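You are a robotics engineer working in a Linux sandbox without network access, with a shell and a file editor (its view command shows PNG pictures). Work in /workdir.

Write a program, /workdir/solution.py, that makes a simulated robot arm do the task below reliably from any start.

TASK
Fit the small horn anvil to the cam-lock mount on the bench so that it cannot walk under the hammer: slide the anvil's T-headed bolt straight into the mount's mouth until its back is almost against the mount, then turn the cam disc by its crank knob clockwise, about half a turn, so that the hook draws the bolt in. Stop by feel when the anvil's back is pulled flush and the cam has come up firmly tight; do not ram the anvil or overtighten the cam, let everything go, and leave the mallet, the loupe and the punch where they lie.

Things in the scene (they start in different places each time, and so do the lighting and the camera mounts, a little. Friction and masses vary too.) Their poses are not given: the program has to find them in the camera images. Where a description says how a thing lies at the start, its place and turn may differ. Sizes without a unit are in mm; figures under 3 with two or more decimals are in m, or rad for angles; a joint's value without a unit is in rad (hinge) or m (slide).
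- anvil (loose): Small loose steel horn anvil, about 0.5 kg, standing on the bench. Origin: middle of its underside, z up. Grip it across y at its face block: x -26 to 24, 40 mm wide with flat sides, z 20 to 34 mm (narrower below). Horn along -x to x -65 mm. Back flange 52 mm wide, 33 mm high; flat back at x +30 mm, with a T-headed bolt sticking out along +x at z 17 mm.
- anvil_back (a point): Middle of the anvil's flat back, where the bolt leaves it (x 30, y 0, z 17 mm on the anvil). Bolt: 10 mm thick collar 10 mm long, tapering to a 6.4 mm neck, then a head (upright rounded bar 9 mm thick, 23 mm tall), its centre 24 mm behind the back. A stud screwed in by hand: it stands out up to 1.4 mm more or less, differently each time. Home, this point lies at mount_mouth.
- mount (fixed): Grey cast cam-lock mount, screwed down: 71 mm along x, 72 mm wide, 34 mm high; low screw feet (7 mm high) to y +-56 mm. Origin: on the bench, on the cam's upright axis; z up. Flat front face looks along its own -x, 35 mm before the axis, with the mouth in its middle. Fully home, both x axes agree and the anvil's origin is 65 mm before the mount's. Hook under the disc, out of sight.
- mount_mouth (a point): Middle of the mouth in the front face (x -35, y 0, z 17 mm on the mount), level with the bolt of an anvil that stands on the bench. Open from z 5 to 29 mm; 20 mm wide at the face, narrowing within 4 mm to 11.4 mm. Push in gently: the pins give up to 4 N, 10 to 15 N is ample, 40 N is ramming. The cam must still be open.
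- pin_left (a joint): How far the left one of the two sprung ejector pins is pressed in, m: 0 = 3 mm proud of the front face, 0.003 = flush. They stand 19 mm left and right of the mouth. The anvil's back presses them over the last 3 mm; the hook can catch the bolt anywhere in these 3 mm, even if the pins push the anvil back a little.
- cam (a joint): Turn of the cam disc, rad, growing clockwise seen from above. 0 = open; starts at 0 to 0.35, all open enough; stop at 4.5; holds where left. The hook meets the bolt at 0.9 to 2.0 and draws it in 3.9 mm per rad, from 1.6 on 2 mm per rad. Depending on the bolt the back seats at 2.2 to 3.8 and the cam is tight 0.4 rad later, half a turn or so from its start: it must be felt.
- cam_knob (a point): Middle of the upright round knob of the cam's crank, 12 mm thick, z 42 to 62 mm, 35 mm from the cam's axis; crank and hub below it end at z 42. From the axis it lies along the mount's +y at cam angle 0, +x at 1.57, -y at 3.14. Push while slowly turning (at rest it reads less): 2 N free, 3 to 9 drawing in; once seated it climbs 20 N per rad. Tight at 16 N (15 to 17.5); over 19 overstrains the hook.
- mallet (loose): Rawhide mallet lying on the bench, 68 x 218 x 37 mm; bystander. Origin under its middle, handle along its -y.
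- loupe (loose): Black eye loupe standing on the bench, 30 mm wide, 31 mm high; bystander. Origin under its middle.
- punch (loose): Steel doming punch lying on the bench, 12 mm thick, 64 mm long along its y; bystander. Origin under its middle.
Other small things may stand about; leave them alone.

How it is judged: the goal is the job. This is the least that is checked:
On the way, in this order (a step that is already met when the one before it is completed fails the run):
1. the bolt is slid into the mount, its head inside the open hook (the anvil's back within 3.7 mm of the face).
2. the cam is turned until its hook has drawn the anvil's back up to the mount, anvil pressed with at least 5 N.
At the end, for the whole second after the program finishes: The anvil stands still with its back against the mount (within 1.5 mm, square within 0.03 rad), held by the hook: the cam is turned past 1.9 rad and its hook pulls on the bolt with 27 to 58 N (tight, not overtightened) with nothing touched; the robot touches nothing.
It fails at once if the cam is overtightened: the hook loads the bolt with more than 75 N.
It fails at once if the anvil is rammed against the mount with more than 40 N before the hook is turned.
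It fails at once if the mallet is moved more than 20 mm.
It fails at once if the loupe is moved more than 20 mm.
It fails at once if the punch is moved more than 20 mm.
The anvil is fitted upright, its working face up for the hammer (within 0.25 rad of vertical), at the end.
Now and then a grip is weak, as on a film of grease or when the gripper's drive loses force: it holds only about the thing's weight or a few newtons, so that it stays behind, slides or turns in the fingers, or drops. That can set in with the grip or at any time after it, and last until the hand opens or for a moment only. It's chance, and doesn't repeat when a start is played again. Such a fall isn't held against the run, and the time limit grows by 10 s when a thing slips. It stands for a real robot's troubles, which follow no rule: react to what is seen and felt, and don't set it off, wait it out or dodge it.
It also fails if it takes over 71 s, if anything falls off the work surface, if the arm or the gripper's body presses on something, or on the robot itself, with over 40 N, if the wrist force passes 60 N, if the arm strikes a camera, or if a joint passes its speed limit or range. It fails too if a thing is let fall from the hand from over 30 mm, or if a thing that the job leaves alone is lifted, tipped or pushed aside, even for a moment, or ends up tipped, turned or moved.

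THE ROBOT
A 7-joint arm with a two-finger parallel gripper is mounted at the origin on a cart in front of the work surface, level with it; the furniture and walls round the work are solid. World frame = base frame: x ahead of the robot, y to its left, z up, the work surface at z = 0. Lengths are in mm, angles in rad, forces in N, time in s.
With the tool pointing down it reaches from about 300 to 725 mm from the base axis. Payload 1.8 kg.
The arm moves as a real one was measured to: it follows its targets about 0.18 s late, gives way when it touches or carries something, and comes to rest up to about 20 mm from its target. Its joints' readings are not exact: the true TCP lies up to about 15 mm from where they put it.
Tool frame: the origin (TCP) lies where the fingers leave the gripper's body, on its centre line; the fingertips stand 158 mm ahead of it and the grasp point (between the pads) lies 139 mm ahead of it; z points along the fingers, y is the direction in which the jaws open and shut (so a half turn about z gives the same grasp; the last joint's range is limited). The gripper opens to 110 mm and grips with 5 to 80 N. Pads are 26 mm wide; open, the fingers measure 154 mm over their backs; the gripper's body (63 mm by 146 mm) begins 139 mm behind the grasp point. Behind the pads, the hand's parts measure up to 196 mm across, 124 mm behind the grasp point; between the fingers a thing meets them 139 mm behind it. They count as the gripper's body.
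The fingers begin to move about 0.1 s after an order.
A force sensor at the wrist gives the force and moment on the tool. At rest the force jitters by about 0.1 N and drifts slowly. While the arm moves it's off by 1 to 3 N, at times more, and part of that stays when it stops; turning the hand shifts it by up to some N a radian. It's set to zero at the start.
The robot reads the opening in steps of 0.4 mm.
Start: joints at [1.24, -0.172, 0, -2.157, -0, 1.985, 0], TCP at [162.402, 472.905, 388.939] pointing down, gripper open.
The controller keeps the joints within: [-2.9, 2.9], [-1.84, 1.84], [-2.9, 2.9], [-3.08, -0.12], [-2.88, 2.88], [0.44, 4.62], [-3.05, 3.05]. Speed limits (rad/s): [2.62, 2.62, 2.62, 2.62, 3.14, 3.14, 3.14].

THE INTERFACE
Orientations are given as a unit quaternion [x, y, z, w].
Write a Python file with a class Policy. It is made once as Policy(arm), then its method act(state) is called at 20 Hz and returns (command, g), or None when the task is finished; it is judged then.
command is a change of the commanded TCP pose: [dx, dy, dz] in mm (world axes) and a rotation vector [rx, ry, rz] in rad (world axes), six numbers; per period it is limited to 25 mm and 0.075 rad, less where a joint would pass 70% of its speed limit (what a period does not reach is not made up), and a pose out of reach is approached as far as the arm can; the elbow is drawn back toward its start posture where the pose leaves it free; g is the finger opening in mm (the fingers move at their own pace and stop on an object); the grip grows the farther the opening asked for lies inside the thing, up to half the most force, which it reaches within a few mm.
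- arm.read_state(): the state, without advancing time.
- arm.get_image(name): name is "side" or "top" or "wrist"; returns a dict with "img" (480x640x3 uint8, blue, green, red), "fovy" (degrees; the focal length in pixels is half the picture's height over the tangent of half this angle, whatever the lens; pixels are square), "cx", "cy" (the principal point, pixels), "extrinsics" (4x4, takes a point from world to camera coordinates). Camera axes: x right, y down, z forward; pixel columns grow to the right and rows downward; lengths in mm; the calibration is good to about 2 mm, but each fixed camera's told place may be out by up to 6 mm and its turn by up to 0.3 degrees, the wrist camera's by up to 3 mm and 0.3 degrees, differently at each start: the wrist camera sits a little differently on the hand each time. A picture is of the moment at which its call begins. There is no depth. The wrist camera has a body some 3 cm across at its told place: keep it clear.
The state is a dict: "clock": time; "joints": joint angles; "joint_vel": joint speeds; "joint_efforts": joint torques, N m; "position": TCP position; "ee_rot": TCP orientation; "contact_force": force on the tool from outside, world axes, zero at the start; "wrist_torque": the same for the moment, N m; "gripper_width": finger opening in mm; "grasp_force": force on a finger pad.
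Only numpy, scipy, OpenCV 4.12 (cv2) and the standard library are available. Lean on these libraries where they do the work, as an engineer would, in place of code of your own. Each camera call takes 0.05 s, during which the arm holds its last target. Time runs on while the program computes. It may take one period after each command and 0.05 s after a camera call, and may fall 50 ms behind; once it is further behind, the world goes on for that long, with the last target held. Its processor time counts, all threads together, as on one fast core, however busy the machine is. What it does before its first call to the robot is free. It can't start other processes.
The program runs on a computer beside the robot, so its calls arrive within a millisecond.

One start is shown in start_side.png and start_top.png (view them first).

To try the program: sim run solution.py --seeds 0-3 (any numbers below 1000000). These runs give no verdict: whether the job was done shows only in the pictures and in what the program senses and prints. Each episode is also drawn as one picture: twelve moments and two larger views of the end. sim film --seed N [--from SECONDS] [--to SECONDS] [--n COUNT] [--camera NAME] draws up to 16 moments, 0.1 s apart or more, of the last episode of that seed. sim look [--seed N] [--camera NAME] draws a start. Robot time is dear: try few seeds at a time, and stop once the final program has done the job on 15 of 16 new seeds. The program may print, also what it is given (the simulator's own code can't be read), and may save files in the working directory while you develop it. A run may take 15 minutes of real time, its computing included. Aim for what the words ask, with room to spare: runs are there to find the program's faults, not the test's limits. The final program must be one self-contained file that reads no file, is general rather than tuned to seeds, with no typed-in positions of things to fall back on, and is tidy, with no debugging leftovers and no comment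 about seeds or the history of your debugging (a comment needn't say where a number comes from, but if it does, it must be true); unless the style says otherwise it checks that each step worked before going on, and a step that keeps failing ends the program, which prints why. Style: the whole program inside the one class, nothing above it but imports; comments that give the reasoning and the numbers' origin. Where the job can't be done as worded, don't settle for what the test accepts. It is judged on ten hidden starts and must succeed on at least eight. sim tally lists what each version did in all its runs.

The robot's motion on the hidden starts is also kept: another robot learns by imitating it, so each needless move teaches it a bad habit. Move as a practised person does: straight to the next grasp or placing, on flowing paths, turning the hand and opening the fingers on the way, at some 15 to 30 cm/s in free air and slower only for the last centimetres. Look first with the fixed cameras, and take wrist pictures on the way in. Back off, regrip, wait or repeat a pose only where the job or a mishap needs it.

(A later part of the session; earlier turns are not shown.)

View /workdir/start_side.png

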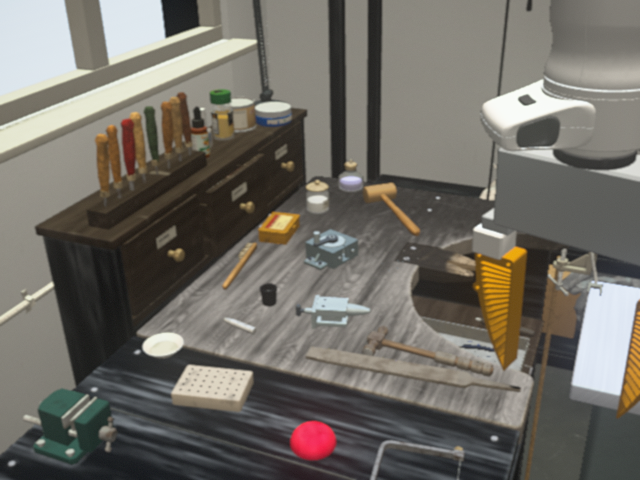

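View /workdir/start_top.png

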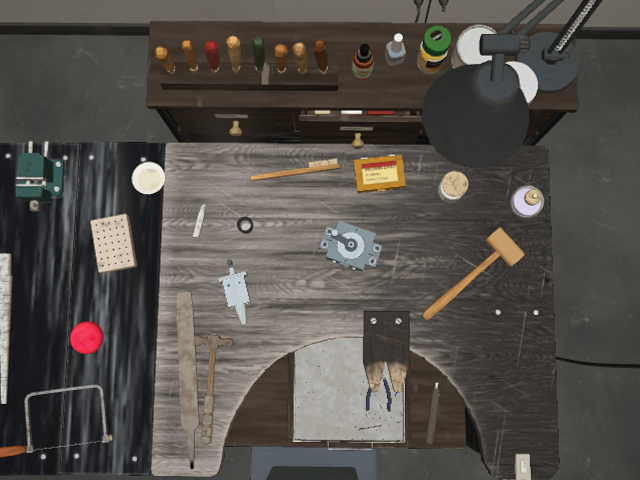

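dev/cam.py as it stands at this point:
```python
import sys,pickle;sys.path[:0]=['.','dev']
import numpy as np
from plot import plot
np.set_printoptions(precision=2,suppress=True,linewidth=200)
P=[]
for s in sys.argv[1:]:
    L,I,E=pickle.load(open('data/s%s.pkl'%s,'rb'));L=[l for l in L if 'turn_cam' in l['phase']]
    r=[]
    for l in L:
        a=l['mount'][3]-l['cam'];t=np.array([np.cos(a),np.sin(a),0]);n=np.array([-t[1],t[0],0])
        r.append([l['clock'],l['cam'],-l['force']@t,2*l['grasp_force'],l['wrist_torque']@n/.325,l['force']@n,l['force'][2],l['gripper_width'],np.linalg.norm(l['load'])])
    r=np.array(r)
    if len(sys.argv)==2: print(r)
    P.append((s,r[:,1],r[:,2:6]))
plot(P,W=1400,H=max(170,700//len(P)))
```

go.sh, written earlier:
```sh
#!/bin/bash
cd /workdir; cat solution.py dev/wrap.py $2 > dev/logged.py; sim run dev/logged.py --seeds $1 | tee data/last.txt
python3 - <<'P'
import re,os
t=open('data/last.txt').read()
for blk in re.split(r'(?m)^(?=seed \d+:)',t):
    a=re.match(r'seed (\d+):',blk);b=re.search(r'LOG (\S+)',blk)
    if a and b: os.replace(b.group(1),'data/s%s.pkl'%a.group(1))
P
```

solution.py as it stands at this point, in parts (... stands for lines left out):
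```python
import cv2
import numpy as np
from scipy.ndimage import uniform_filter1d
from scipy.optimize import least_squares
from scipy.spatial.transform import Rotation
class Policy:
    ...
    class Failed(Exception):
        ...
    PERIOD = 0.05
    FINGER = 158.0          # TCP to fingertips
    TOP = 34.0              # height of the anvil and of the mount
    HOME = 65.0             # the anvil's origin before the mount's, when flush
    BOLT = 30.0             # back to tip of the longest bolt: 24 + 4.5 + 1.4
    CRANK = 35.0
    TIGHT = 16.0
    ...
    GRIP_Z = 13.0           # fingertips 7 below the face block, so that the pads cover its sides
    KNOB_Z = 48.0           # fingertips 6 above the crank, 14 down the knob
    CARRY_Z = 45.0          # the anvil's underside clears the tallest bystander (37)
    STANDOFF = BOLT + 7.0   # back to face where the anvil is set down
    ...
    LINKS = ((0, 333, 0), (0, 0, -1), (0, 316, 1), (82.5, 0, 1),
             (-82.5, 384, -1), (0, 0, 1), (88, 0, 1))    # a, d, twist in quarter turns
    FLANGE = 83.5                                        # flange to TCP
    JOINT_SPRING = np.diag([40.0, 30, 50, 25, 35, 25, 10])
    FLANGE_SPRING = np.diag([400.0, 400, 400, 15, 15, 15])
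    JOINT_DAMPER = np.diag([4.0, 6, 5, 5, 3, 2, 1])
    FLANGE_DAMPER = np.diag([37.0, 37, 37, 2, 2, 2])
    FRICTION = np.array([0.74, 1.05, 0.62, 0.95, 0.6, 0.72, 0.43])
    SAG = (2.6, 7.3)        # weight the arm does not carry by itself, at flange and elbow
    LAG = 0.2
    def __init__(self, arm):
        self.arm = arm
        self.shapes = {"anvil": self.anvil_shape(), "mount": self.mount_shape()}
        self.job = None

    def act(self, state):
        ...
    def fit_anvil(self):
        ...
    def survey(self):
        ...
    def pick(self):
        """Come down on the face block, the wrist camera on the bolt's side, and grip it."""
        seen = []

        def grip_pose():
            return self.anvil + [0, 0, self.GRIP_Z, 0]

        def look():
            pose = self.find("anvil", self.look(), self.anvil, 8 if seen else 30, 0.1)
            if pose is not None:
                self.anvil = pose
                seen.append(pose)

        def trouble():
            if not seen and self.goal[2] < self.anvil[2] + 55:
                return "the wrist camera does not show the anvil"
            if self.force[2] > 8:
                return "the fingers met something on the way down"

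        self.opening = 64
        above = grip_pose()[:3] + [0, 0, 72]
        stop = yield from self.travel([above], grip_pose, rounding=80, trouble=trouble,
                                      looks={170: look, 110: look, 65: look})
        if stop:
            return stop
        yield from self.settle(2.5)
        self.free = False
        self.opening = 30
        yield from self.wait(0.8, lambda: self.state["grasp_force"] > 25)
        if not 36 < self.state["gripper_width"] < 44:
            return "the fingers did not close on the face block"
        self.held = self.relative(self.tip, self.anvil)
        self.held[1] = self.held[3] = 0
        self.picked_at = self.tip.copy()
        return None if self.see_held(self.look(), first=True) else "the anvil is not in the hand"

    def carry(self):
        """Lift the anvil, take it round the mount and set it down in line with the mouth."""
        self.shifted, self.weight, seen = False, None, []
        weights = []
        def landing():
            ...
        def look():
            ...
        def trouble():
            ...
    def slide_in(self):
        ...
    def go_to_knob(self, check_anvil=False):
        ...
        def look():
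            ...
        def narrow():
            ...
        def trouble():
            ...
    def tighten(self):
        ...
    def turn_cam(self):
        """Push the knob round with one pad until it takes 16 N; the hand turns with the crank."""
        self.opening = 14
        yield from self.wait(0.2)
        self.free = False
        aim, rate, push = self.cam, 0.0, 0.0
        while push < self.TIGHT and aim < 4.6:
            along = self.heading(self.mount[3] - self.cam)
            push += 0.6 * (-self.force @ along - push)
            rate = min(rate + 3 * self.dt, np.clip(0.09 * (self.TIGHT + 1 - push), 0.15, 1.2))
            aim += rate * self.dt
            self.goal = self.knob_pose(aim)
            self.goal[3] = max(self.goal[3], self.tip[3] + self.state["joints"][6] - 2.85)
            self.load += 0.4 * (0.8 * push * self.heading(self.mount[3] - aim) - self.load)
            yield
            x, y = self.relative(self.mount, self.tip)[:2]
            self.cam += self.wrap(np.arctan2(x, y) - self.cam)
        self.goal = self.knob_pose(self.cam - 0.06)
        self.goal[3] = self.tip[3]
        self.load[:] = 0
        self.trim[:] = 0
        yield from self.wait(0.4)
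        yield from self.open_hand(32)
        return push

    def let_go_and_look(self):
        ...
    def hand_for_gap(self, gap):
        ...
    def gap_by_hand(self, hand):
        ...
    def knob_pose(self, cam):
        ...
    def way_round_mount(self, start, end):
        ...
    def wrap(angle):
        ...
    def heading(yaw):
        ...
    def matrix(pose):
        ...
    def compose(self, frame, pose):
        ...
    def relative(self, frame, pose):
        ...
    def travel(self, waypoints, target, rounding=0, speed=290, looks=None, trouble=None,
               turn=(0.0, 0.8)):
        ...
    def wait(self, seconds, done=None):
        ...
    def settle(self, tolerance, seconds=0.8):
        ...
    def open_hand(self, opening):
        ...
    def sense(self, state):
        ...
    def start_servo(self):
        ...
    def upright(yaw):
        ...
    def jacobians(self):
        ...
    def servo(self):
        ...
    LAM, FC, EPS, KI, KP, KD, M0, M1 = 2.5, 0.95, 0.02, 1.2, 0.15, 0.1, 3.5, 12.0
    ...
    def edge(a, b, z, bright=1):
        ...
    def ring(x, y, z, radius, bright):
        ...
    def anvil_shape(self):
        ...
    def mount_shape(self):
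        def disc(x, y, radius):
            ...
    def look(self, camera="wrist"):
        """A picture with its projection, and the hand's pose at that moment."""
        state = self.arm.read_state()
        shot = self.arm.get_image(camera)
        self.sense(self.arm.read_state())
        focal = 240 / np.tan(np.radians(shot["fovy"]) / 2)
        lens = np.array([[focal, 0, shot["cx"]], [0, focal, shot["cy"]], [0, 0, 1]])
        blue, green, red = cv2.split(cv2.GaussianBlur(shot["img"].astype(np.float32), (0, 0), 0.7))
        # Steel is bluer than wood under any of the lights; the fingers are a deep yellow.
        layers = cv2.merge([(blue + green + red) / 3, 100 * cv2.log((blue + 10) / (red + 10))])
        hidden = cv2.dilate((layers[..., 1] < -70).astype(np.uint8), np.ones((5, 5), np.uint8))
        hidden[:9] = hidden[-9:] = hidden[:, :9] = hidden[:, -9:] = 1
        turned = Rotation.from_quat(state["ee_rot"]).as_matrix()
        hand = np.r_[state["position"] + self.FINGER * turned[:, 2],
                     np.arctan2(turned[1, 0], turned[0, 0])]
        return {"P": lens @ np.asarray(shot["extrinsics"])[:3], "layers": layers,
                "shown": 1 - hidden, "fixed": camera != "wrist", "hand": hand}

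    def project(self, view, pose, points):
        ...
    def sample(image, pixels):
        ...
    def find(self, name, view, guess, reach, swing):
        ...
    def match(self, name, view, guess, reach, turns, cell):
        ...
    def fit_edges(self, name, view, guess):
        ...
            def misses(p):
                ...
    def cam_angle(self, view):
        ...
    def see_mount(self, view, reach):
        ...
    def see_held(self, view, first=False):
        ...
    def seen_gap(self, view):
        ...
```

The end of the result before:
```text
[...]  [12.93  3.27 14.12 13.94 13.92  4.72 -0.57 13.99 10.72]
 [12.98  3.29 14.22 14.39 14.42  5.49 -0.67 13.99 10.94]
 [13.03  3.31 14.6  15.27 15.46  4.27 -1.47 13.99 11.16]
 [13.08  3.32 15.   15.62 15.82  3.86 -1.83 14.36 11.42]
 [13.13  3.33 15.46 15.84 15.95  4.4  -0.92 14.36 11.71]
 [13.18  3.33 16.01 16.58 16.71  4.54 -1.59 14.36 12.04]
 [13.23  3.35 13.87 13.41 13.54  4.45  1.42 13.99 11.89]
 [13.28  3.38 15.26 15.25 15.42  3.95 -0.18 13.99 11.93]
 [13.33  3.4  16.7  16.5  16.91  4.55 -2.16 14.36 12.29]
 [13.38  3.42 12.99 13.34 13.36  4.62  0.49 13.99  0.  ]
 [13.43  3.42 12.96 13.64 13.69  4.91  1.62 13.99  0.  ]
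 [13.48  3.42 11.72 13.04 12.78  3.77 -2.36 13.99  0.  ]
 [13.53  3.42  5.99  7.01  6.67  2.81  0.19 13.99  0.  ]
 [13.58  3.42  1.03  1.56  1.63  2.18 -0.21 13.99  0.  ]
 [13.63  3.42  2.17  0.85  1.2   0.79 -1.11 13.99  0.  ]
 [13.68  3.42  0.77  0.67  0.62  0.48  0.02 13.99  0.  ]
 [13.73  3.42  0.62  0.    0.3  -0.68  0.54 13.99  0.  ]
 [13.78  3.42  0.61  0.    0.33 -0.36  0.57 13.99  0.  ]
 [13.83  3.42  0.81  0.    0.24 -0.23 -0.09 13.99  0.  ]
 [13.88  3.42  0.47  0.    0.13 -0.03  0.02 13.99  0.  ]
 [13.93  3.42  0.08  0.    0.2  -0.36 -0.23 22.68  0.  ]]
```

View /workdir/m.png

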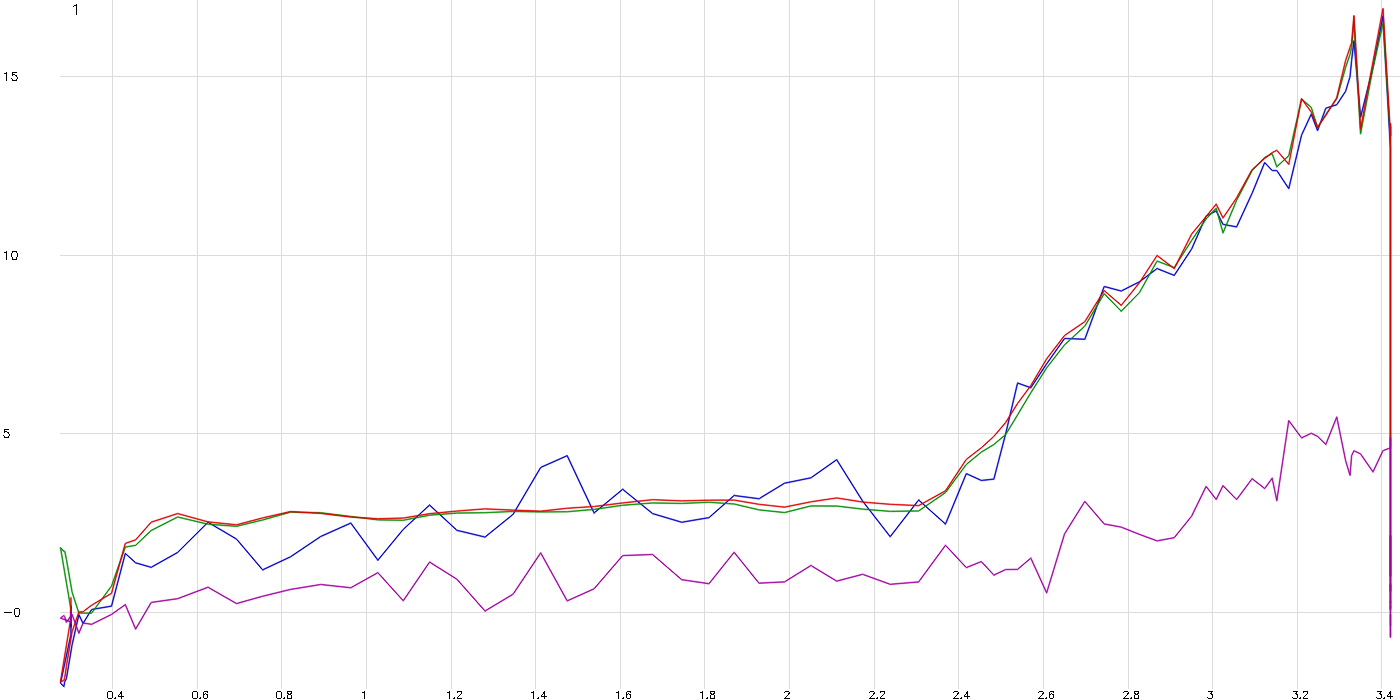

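```bash
cd /workdir; cat > dev/endpic.py <<'E'
import sys,pickle;sys.path[:0]=['.','dev']
import numpy as np,cv2
from solution import Policy
np.set_printoptions(precision=2,suppress=True,linewidth=200)
class A:
    def read_state(s): return s.st
    def get_image(s,n): return s.im
out=[]
for s in sys.argv[1:]:
    L,I,E=pickle.load(open('data/s%s.pkl'%s,'rb'));a=A();p=Policy(a);p.sense=lambda s:None
    n,a.st,a.im=I[-2];v=p.look();p.mount=L[-1]['mount']
    g,sc=p.match('mount',v,p.mount,12,[0],1.5);r=p.fit_edges('mount',v,g);print(s,p.mount,g,r);p.mount=r[0];print(' cam',p.cam_angle(v),'by hand',L[-1]['cam'],'gap',p.seen_gap(v),p.relative(p.mount,p.anvil) if hasattr(p,'anvil') else None)
    img=cv2.resize(a.im['img'],None,fx=2,fy=2,interpolation=cv2.INTER_CUBIC)
    for nm,po in(('mount',p.mount),('anvil',getattr(p,'anvil',p.mount))):
        for u in p.project(v,po,p.shapes[nm]['edges'][:,:3]): cv2.circle(img,tuple(np.round(u*2+.5).astype(int)),1,(0,0,255),-1)
    out.append(img[250:800,300:1050])
out+=[out[0]*0]*(-len(out)%2 if len(out)>1 else 0)
cv2.imwrite('m2.png',np.vstack([np.hstack(out[i:i+2]) for i in range(0,len(out),2)]))
for l in L:
    if 'turn_cam' in l['phase'] and int(l['clock']*20)%5==0: print('%.2f %.2f'%(l['clock'],l['cam']),np.hypot(*(l['tip']-l['mount'])[:2]).round(1),(l['mount'][3]+np.pi/2-l['tip'][3]).round(2))
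E
python3 dev/endpic.py 1; sim film --seed 1 --from 12 --to 14 --n 6 --camera wrist
```

View /workdir/m2.png

```text
1 [614.2  -57.69   6.78   0.16] [617.33 -67.83   6.78   0.16] (array([617.75, -63.58,   7.01,   0.16]), np.float64(0.7278911564625851))
 cam 3.3800000000000043 by hand 3.4192396637300484 gap -0.13623711252471082 [-64.86   1.62  -4.34  -0.  ]
9.28 0.30 35.4 0.3
9.53 0.28 35.5 0.3
9.78 0.32 35.5 0.34
10.03 0.45 33.6 0.56
10.28 0.75 33.8 0.86
10.53 1.09 34.8 1.16
10.78 1.41 36.0 1.46
11.03 1.74 37.3 1.76
11.28 2.05 38.2 2.06
11.53 2.37 39.5 2.36
11.78 2.54 38.8 2.66
12.03 2.74 38.5 2.94
12.28 2.95 38.7 3.15
12.53 3.09 38.4 3.32
12.78 3.21 38.2 3.45
13.03 3.31 38.3 3.55
13.28 3.38 38.2 3.62
13.53 3.42 38.8 3.66
13.78 3.42 35.0 3.63
picture: /workdir/pics/part_0_1.png
```

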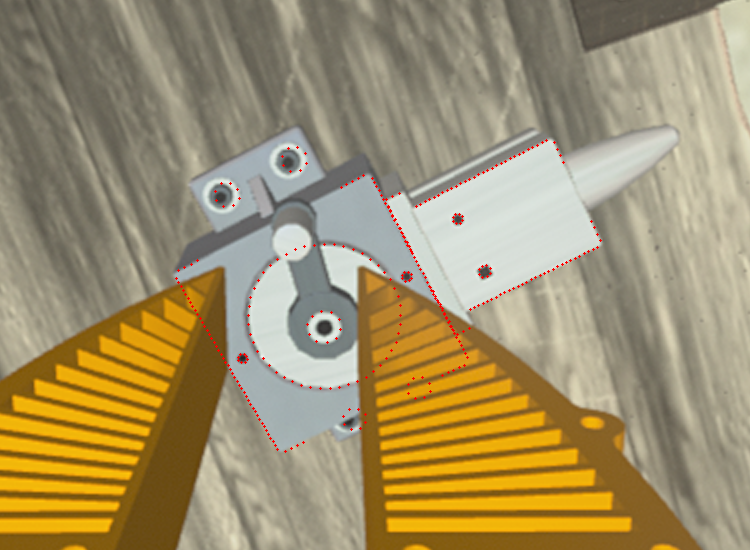

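```bash
cd /workdir; python3 - <<'E'
s=open('solution.py').read()
a=s.index("        aim, rate, push = self.cam");b=s.index("        self.goal = self.knob_pose(self.cam - 0.06)")
s=s[:a]+'''        aim, rate, push = self.cam, 0.0, 0.0
        while push < self.TIGHT and aim < 4.6:
            push += 0.5 * (2 * self.state["grasp_force"] - push)
            rate = min(rate + 3 * self.dt, np.clip(0.1 * (12 - push), 0.3, 1.2 if self.cam < 1.4 else 0.5))
            aim += rate * self.dt
            facing = min(aim, self.cam + rate * self.LAG + 0.03)
            self.goal = self.knob_pose(facing)
            self.goal[:3] += self.CRANK * (aim - facing) * self.heading(self.mount[3] - facing)
            self.goal[3] = max(self.goal[3], self.tip[3] + self.state["joints"][6] - 2.85)
            self.load += 0.4 * (0.9 * push * self.heading(self.mount[3] - facing) - self.load)
            yield
            x, y = self.relative(self.mount, self.tip)[:2]
            self.cam += self.wrap(np.arctan2(x, y) - self.cam)
'''+s[b:]
s=s.replace("""        self.picked_at = self.tip.copy()
        return None if self.see_held(self.look(), first=True) else "the anvil is not in the hand"
""","""        self.picked_at = self.tip.copy()
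        if not self.see_held(self.look(), first=True):
            return "the anvil is not in the hand"
        # The gripped anvil lies midway between the jaws: any offset seen is the camera's own.
        self.camera_shift += self.held[1]
        self.held[1] = self.gripped[1] = 0
""")
s=s.replace("""        self.job = None

""","""        self.camera_shift = 0.0
        self.job = None

""",1)
s=s.replace("""        return {"P": lens @ np.asarray(shot["extrinsics"])[:3], "layers": layers,""","""        placed = np.asarray(shot["extrinsics"])[:3]
        if camera == "wrist":
            placed = placed @ self.matrix(np.r_[self.camera_shift * self.heading(hand[3] + np.pi / 2), 0])
        return {"P": lens @ placed, "layers": layers,""")
open('solution.py','w').write(s)
E
cat > dev/inj_pics.py <<'E'
def INJECT(s,r):
    if 'turn_cam' in s.L[-1]['phase'] and s.cam>1.5 and len(s.L)%4==0: s.arm.get_image('wrist')
    return r
E
dev/go.sh 0 dev/inj_pics.py; python3 dev/show.py 0 | head -40; cp m.png m3.png; python3 dev/cam.py 0 >/dev/null
```

View /workdir/m3.png

View /workdir/m.png

View /workdir/m2.png

```text
seed 0: ran (10.67 s, 0.38 s of it while the program computed)
  peaks (forces smoothed over 0.04 s; joint_speed as a share of its limit): {'wrist_N': 15.7, 'joint_speed': 0.29}
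  printed:
    Trying again: the anvil does not stand at the mount
    Stopped: no recovery yet
    LOG data/r_1799218167766.pkl t=9.3
seed 0 drawn, picture: /workdir/pics/film_5_0.png
1 run
0.05 pick/travel [162.17 472.25 226.4    1.24] held [0. 0. 0. 0.]
3.38 pick/settle/wait [656.88  50.52  22.46  -0.31] held [0. 0. 0. 0.]
3.48 pick/wait [656.71  51.34  18.97  -0.31] held [0. 0. 0. 0.]
3.77 carry/travel [656.1   51.62  17.65  -0.31] held [ -1.7    0.   -12.62   0.  ]
6.28 carry [417.6   84.69  21.32  -0.18] held [ -1.48   0.02 -12.23   0.  ]
6.47 slide_in [418.07  84.63  15.45  -0.19] held [ -1.48   0.02 -12.23   0.  ]
8.57 slide_in/wait [453.96  80.2   15.84  -0.19] held [ -2.36   0.05 -13.64   0.  ]
8.72 slide_in/open_hand/wait [453.5   80.25  15.59  -0.19] held [ -2.36   0.05 -13.64   0.  ]
8.93 go_to_knob/travel [453.49  80.29  15.52  -0.19] held [ -2.36   0.05 -13.64   0.  ]
9.28  [455.98  80.8   26.77  -0.19] held [ -2.36   0.05 -13.64   0.  ]
  2.42 im1 anvil [649.12  55.4    6.34] -0.316 share 0.61 moved [0.75 0.26 6.34]
  2.62 im2 anvil [657.22  51.94   5.06] -0.314 share 0.99 moved [-0.46 -0.66 -1.28]
  2.88 im3 anvil [655.89  51.98   4.01] -0.313 share 0.95 moved [ 0.11 -0.42 -1.05]
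  3.77 im4 anvil [654.41  52.05   5.05] -0.308 share 0.92 moved [ 0.01 -0.18  1.04]
  5.53 im5 anvil [455.92  -5.83  42.38] -0.198 share 0.93 moved [-0.9   1.77  0.08]
  5.53 im5 mount [516.17  66.22   5.48] -0.183 share 0.78 moved [-0.19 -2.16  5.48]
  5.78 im6 anvil [433.55  40.34  43.49] -0.184 share 0.84 moved [0.1  0.   0.62]
  5.78 im6 mount [516.79  66.93   6.75] -0.183 share 0.76 moved [ 0.39 -0.77  1.27]
  5.97 im7 anvil [422.28  72.14  45.41] -0.181 share 0.86 moved [-0.15 -0.03 -0.31]
  5.97 im7 mount [516.96  67.35   6.76] -0.183 share 0.74 moved [-0.11 -1.05  0.01]
  6.88 im8 mount [517.02  68.48   6.6 ] -0.182 share 0.71 moved [ 0.06  1.12 -0.16]
  6.88 im8 anvil [418.53  84.72   3.6 ] -0.179 share 0.92 moved [ 0.02 -0.    0.15]
  7.58 im9 mount [517.17  67.95   6.94] -0.182 share 0.79 moved [ 0.15 -0.53  0.35]
  7.58 im9 anvil [441.99  82.84   3.52] -0.183 share 0.93 moved [-0.07 -0.01 -0.16]
  8.57 im10 mount [517.29  67.7    7.17] -0.182 share 0.77 moved [ 0.12 -0.25  0.23]
  8.57 im10 anvil [451.98  80.74   2.28] -0.184 share 0.89 moved [-3.76  0.75 -1.4 ]
  9.22 im11 mount [516.67  67.73   7.09] -0.182 share 0.76 moved [ 0.86 -0.23 -0.08]
  9.22 im11 anvil [462.48  78.69   2.52] -0.180 share 0.47 moved [ 2.84  0.44 -4.57]
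Traceback (most recent call last):
  File "/workdir/dev/cam.py", line 14, in <module>
    P.append((s,r[:,1],r[:,2:6]))
                ~^^^^^
IndexError: too many indices for array: array is 1-dimensional, but 2 were indexed
```

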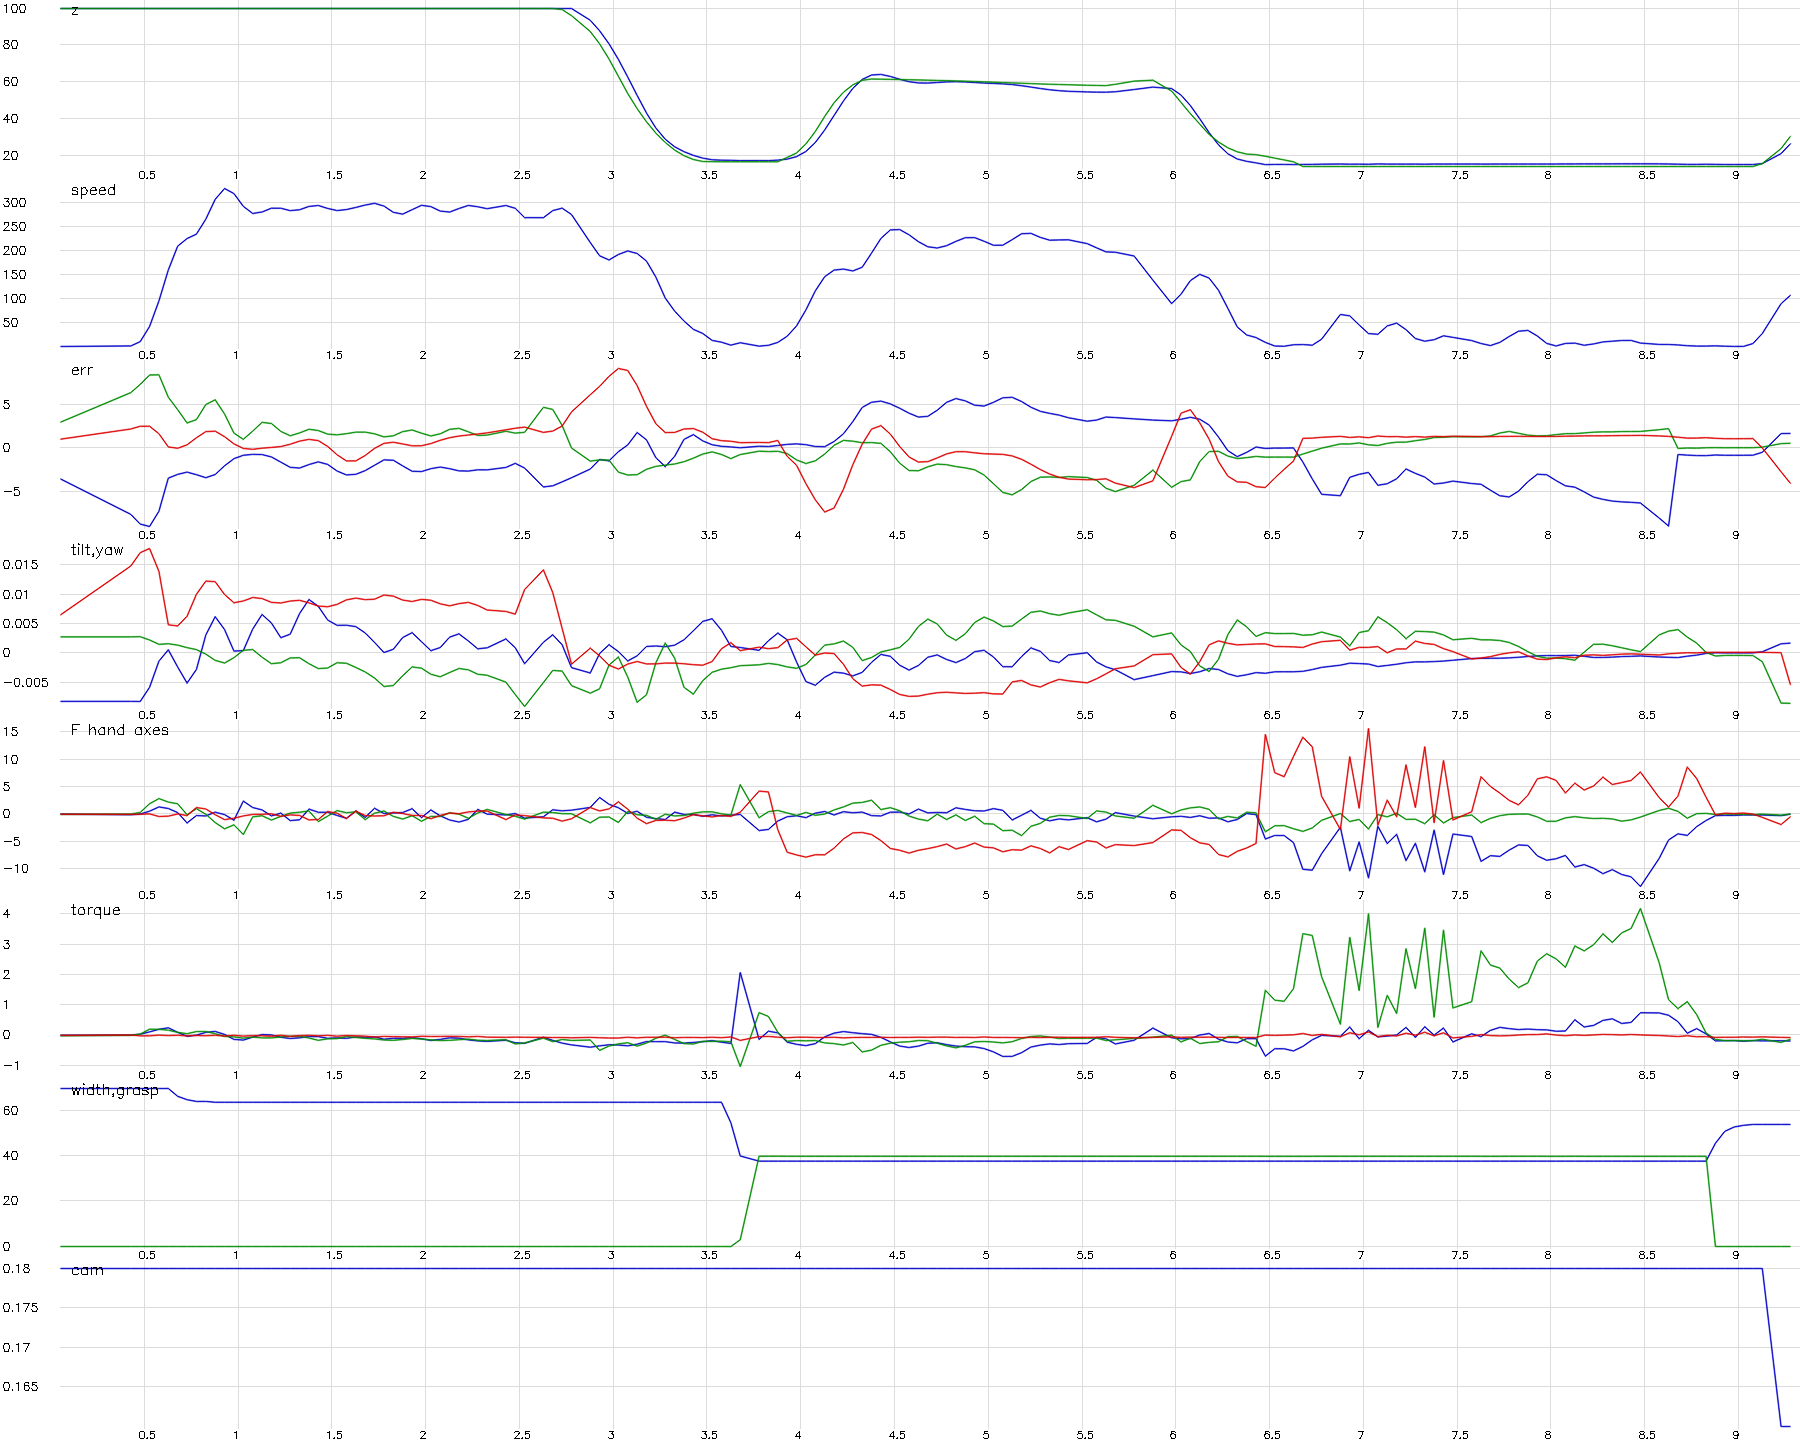

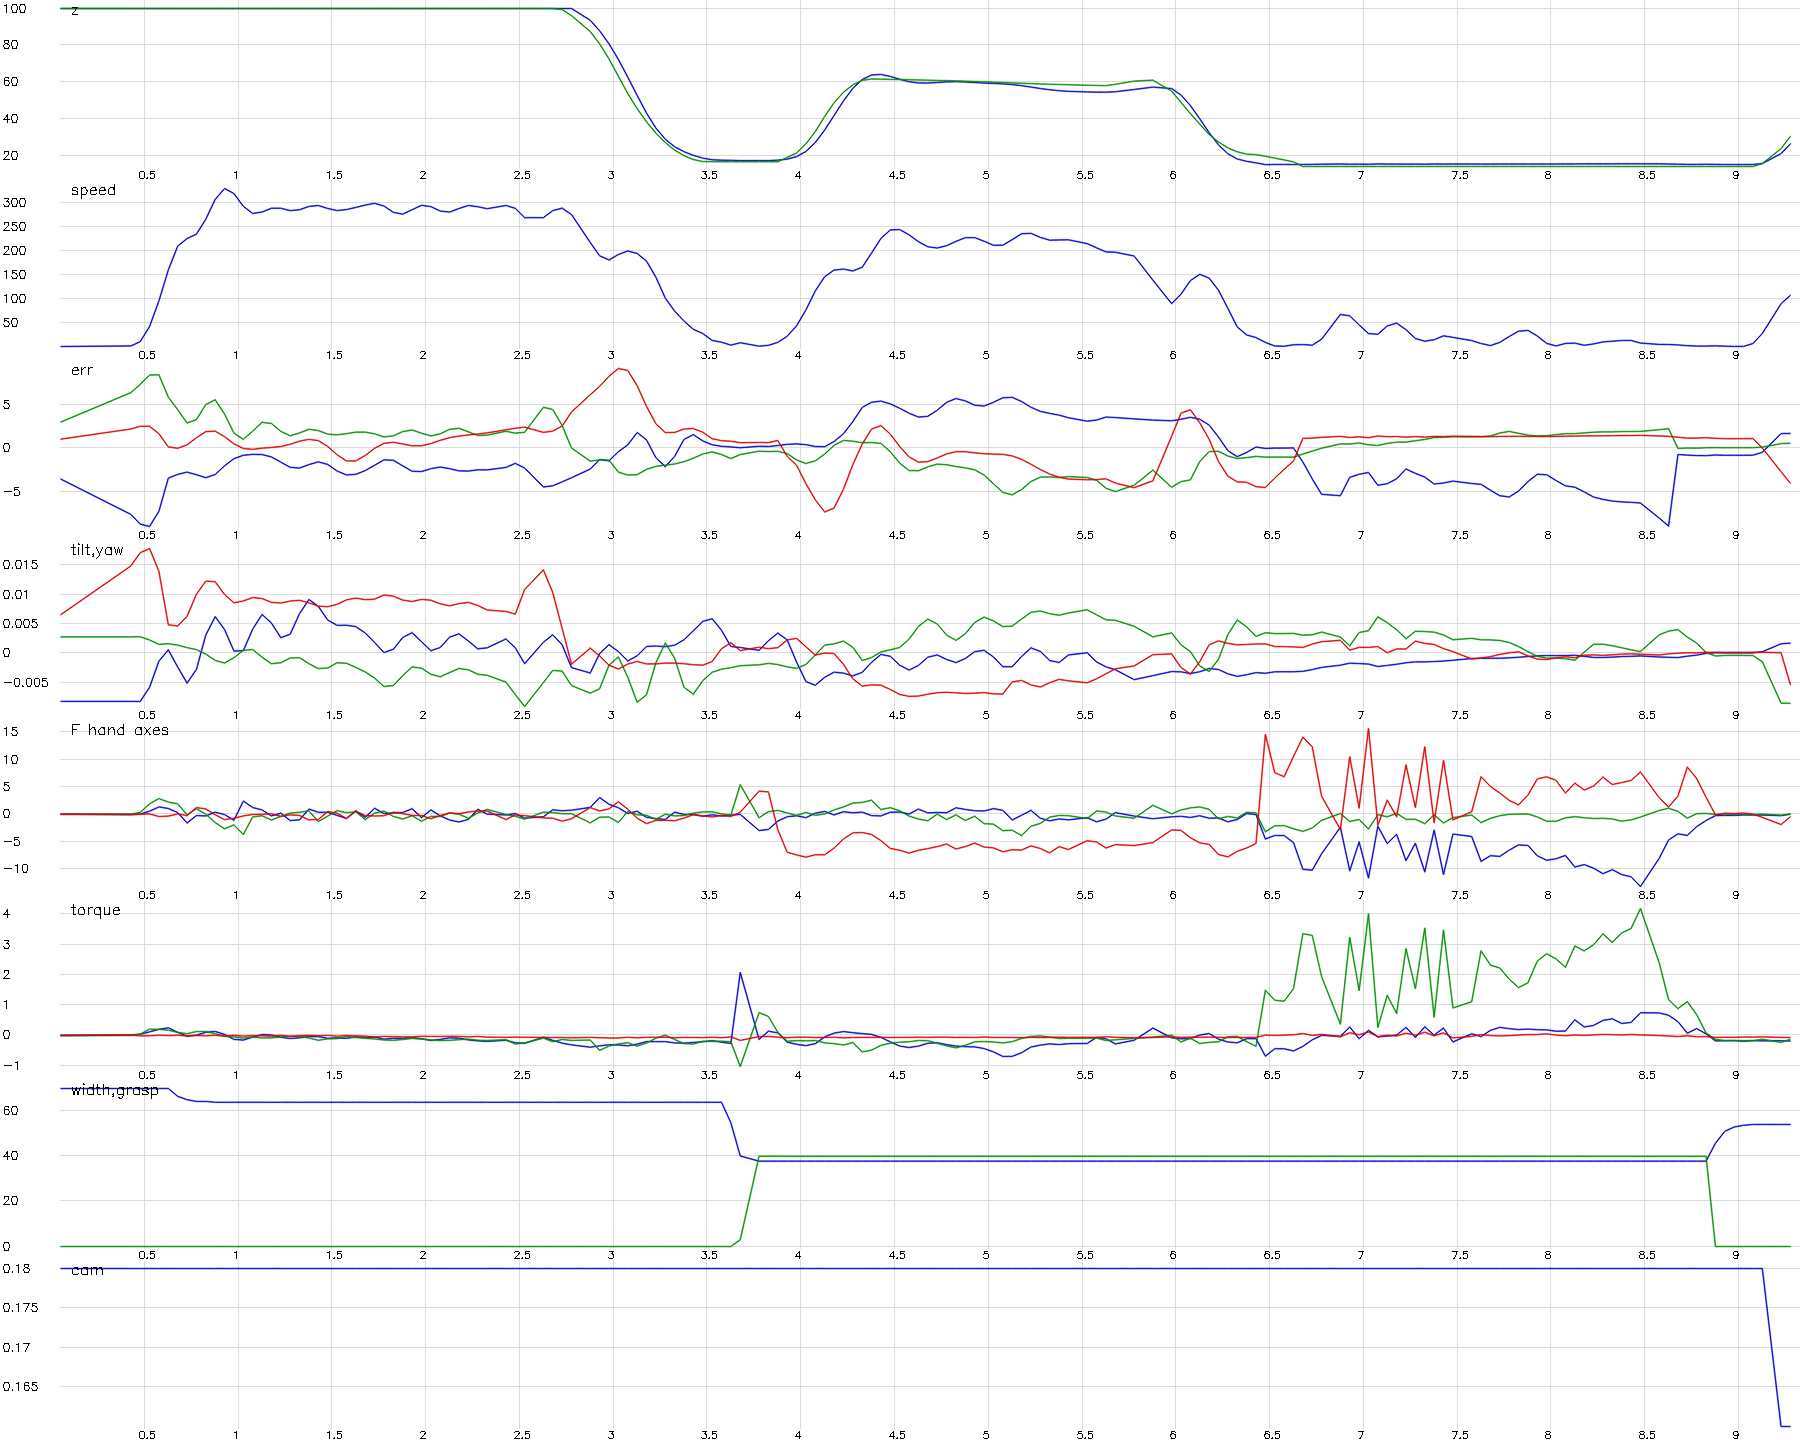

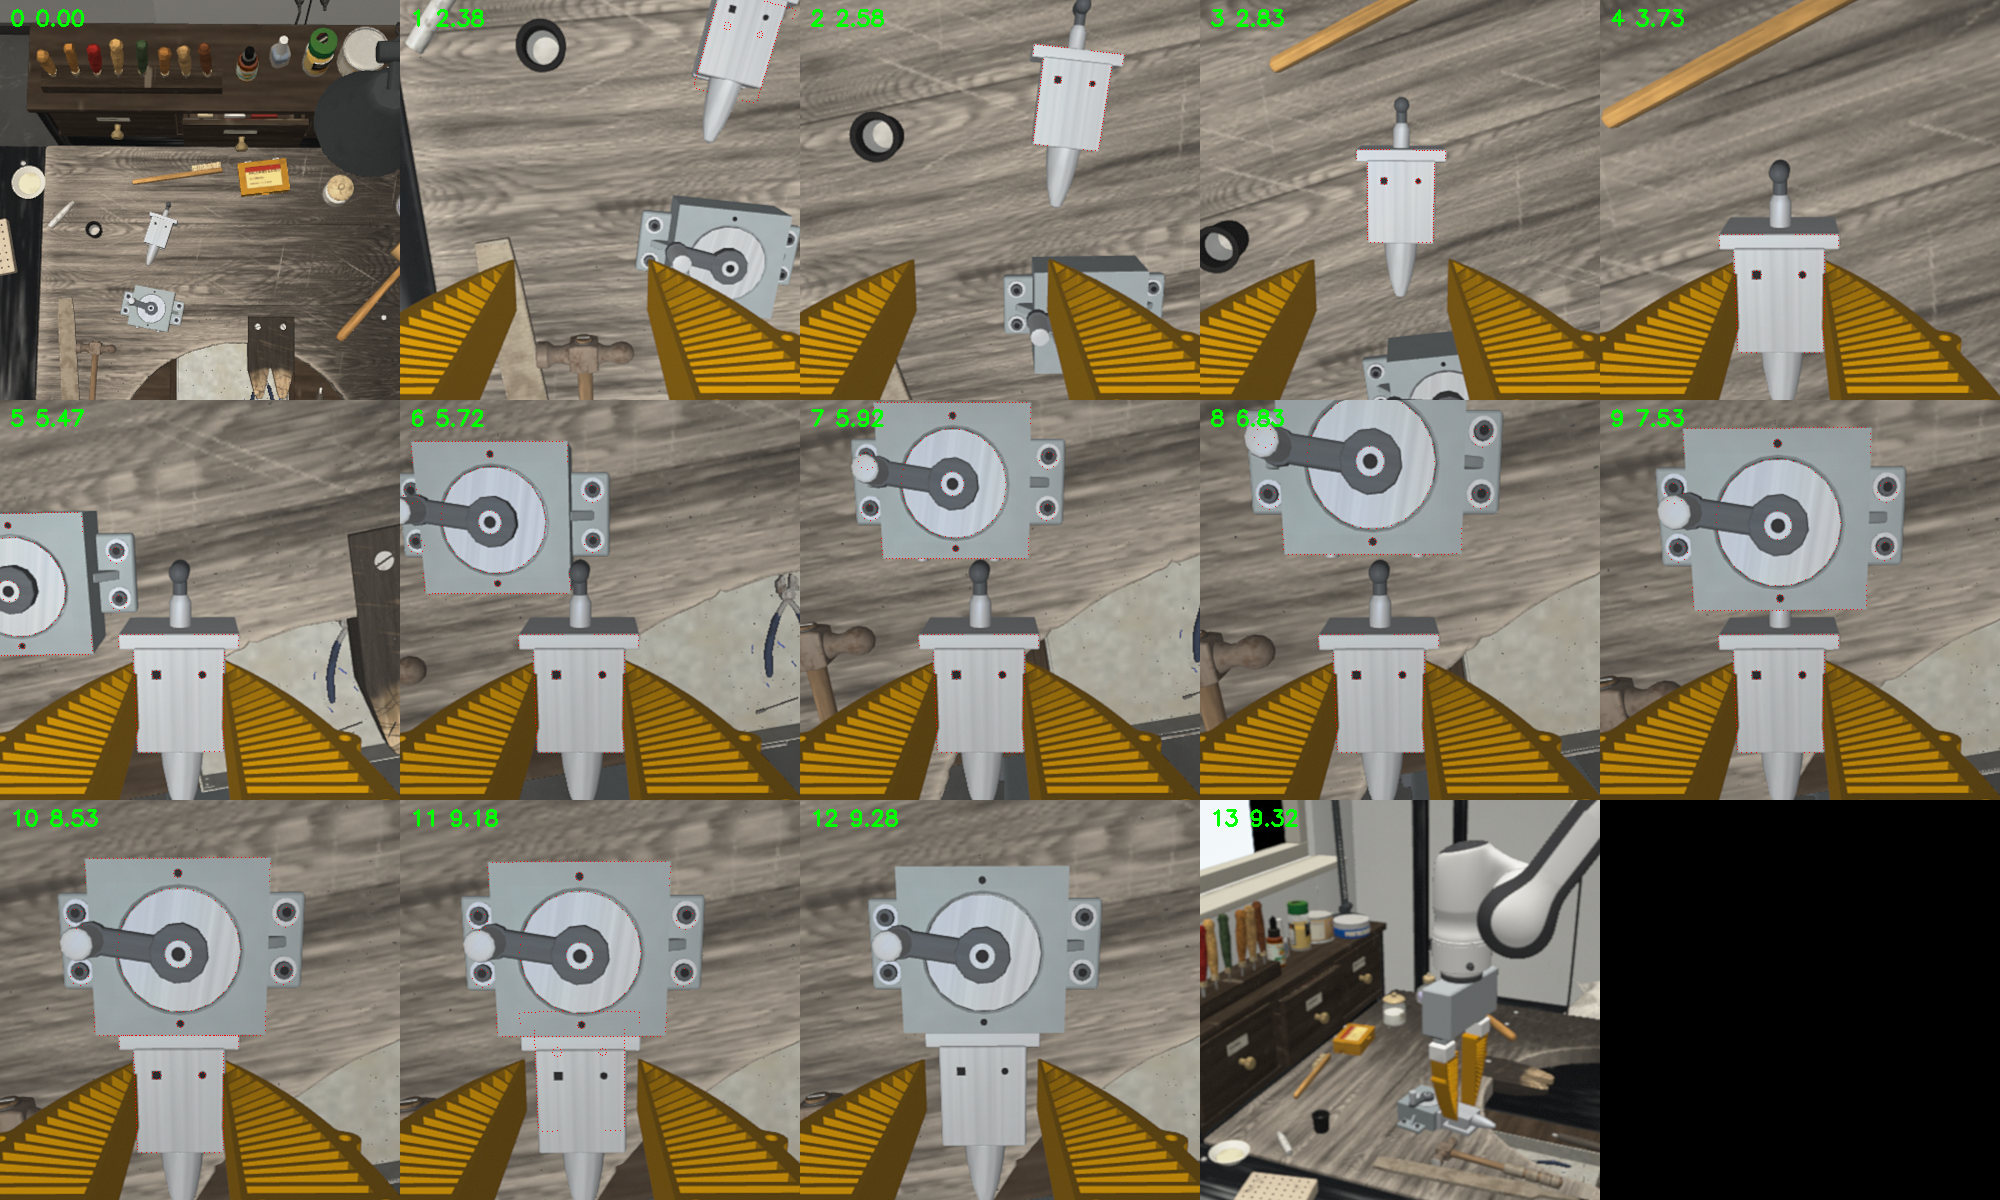

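```bash
cd /workdir; cat > dev/calib.py <<'E'
import sys,pickle;sys.path[:0]=['.','dev']
import numpy as np,cv2
from solution import Policy
from scipy.optimize import least_squares
from scipy.spatial.transform import Rotation as R
np.set_printoptions(precision=2,suppress=True,linewidth=220)
class A:
    def read_state(s): return s.st
    def get_image(s,n): return s.im
a=A();p=Policy(a);p.sense=lambda s:None
def groups(name):
    e=p.shapes[name]['edges'];d=np.linalg.norm(np.diff(e[:,:3],axis=0),axis=1);return np.r_[0,np.cumsum(d>4.5)]
def meas(name,v,pose):
    e=p.shapes[name]['edges'];px=p.project(v,pose,e[:,:3]);al=p.project(v,pose,e[:,:3]+e[:,3:6])-px;sc=np.linalg.norm(al,axis=1,keepdims=True);n=al[:,::-1]*[1,-1]/sc
    o=np.arange(-3.25,3.26,.125);pr=p.sample(v['layers'],px[:,None]+n[:,None]*o[:,None]);st=pr[:,12:]-pr[:,:-12]
    S=np.where(e[:,6:],e[:,6:]*st[...,0],np.hypot(st[...,0],2*st[...,1]));k=o[6:-6][S.argmax(1)];ok=(S.max(1)>5)&(p.sample(v['shown'],px[None])[0]>0)
    return px+n*k[:,None],n,ok,k/sc[:,0]
for s in sys.argv[1:]:
    L,I,E=pickle.load(open('data/s%s.pkl'%s,'rb'))
    for t,k,name,g,po,sh in E:
        if sh<.7: continue
        _,a.st,a.im=I[k];v=p.look();po,sh=p.fit_edges(name,v,po+[0,0,0,0]);f,n,ok,r=meas(name,v,po);G=groups(name);X=p.shapes[name]['edges'][:,:3]
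        def res(x):
            Y=R.from_rotvec([x[4],x[5],0]).apply(X-[0,0,34])+[0,0,34];return (((p.project(v,x[:4],Y)-f)*n).sum(1))[ok]
        x=least_squares(res,np.r_[po,0,0],loss='cauchy',f_scale=.3).x
        print(s,k,name,'z %.1f sh %.2f'%(po[2],sh),'6dof z %.1f tilt'%x[2],x[4:]*100,np.array([np.median(r[ok&(G==i)]) if (ok&(G==i)).sum()>1 else np.nan for i in range(G.max()+1)]))
E
python3 dev/calib.py 0 1 | sort -k3,3 -s
```

```text
0 2 anvil z 5.1 sh 0.99 6dof z 5.2 tilt [ 0.98 -0.97] [ 0.03  0.    0.08  0.07 -0.07 -0.14 -0.2  -0.14  0.14]
0 3 anvil z 4.0 sh 0.95 6dof z 4.0 tilt [ 6.63 -1.26] [ 0.08  0.04 -0.46 -0.15  0.   -0.29  0.   -0.18  0.  ]
0 4 anvil z 5.0 sh 0.92 6dof z 5.7 tilt [-0.96 -1.16] [ 0.11 -0.06  0.   -0.05  0.   -0.17  0.   -0.22 -0.  ]
0 5 anvil z 42.5 sh 0.92 6dof z 41.4 tilt [1.97 1.7 ] [ 0.29 -0.11  0.11 -0.05  0.    0.22  0.17 -0.22 -0.03]
0 6 anvil z 43.4 sh 0.89 6dof z 42.5 tilt [-1.28  1.89] [ 0.4   0.   -0.17 -0.05  0.    0.34  0.06 -0.17 -0.03]
0 7 anvil z 45.6 sh 0.87 6dof z 46.1 tilt [-1.61 -1.23] [ 0.23  0.    0.03  0.    0.05 -0.06 -0.06 -0.2  -0.  ]
0 8 anvil z 3.6 sh 0.89 6dof z 3.6 tilt [-1.69  0.17] [ 0.34  0.06 -0.11  0.05 -0.05  0.06 -0.06 -0.19  0.05]
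0 9 anvil z 3.5 sh 0.93 6dof z 4.0 tilt [-1.65 -0.58] [ 0.17  0.   -0.03  0.11  0.    0.06 -0.11 -0.08 -0.03]
0 10 anvil z 2.2 sh 0.90 6dof z 3.2 tilt [ 1.74 -1.87] [ 0.   -0.11  0.12  0.11  0.05 -0.28 -0.23 -0.14  0.  ]
1 1 anvil z 6.5 sh 0.98 6dof z 5.0 tilt [-1.97 -1.01] [-0.04 -0.07  0.25  0.    0.16 -0.07  0.   -0.03  0.  ]
1 2 anvil z 5.9 sh 0.98 6dof z 4.7 tilt [-2.31 -1.53] [-0.07  0.    0.27  0.08  0.07  0.07  0.   -0.07  0.15]
1 3 anvil z 3.3 sh 0.98 6dof z 3.5 tilt [-0.03 -0.42] [ 0.    0.    0.   -0.07  0.   -0.07 -0.07 -0.11  0.08]
1 4 anvil z 3.8 sh 0.90 6dof z 4.3 tilt [-2.28 -0.98] [ 0.11  0.    0.06  0.05 -0.05 -0.11  0.   -0.14  0.03]
1 5 anvil z 44.9 sh 0.93 6dof z 45.4 tilt [-2.32 -0.64] [ 0.06  0.06  0.06 -0.05  0.    0.06  0.   -0.22 -0.  ]
1 6 anvil z 44.8 sh 0.88 6dof z 45.6 tilt [-3.55 -1.03] [-0.11  0.17 -0.94  0.    0.    0.06 -0.11 -0.2   0.03]
1 7 anvil z 47.0 sh 0.87 6dof z 48.5 tilt [-3.87 -3.06] [-0.17  0.11  0.17  0.    0.05 -0.06 -0.23 -0.23 -0.  ]
1 8 anvil z 3.6 sh 0.92 6dof z 4.2 tilt [-3.99 -1.15] [-0.06  0.23 -0.06 -0.05 -0.05  0.17  0.   -0.17  0.03]
1 9 anvil z 4.2 sh 0.93 6dof z 4.1 tilt [0.97 0.64] [-0.06  0.    0.    0.   -0.11  0.11  0.22 -0.19  0.  ]
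1 10 anvil z 3.7 sh 0.95 6dof z 4.3 tilt [-1.95 -0.89] [-0.06  0.06 -0.11  0.05 -0.05 -0.11 -0.11 -0.14  0.  ]
1 11 anvil z 3.8 sh 0.96 6dof z 3.9 tilt [-0.03 -0.49] [-0.06  0.06  0.   -0.05  0.11  0.06  0.   -0.15  0.  ]
0 5 mount z 5.4 sh 0.79 6dof z 6.2 tilt [-1.07 -1.86] [ 0.    0.   -0.26 -0.18  0.2  -0.29  0.19  0.03  0.03  0.1   0.63 -0.18  0.6  -0.28]
0 6 mount z 6.7 sh 0.77 6dof z 7.0 tilt [-1.07 -1.82] [ 0.   -0.06 -0.13 -0.14  0.19 -0.16  0.21  0.14  0.03  0.09  0.72  1.01  0.56 -0.31]
0 7 mount z 6.7 sh 0.74 6dof z 7.1 tilt [-1.24 -1.23] [ 0.     nan -0.12 -0.21  0.   -0.16  0.17  0.06  0.11  0.03  0.77  0.45  0.68 -1.21]
0 8 mount z 6.6 sh 0.70 6dof z 6.9 tilt [-1.56 -0.75] [-0.05   nan -0.1    nan  0.     nan  0.1   0.04   nan  0.07 -0.22  0.1  -0.43   nan]
0 9 mount z 6.9 sh 0.79 6dof z 7.0 tilt [ 0.1  -1.48] [ 0.    0.    0.   -0.14  0.05 -0.11  0.2   0.09  0.05  0.03  0.62  0.31  0.53  0.11]
0 10 mount z 7.2 sh 0.76 6dof z 7.3 tilt [-0.19 -0.81] [-0.05  0.    0.   -0.14  0.05 -0.07  0.21  0.05  0.05  0.05  0.46  0.37  0.3  -0.17]
0 11 mount z 7.1 sh 0.75 6dof z 7.3 tilt [-0.28 -0.63] [-0.11  0.    0.05 -0.07  0.11 -0.02  0.25  0.1   0.07  0.11  0.38  0.41  0.28 -0.03]
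1 5 mount z 8.5 sh 0.75 6dof z 8.4 tilt [-0.95 -1.31] [ 0.    0.    0.   -0.35 -0.31 -0.16  0.17  0.06 -0.03  0.    0.19  0.52  0.06  0.43]
1 6 mount z 7.8 sh 0.76 6dof z 8.0 tilt [ 0.47 -0.16] [-0.06   nan -0.12 -0.24 -0.12 -0.16  0.18  0.05 -0.05  0.06  0.19  0.64  0.36  0.55]
1 7 mount z 6.3 sh 0.80 6dof z 6.5 tilt [-3.15 -0.29] [-0.06   nan -0.12   nan  0.     nan  0.09  0.06   nan  0.06  0.19  0.61  0.37  1.08]
1 8 mount z 6.0 sh 0.74 6dof z 6.0 tilt [-0.16  0.39] [ 0.     nan -0.2    nan  0.     nan  0.09  0.07   nan  0.    0.25  0.4   0.23 -0.4 ]
1 9 mount z 6.6 sh 0.80 6dof z 6.8 tilt [-2.16 -0.9 ] [-0.05 -0.05 -0.05 -0.11  0.11 -0.    0.15  0.1  -0.05  0.    0.34  0.44  0.39   nan]
1 10 mount z 6.7 sh 0.81 6dof z 6.9 tilt [-2.39 -0.45] [ 0.    0.    0.   -0.16  0.11  0.    0.16  0.07 -0.05 -0.03  0.34  0.5   0.06 -0.43]
1 11 mount z 6.8 sh 0.74 6dof z 6.7 tilt [-2.45  0.02] [-0.11  0.    0.   -0.14  0.16  0.09  0.18  0.12  0.    0.05  0.35  0.54  0.28 -0.35]
```

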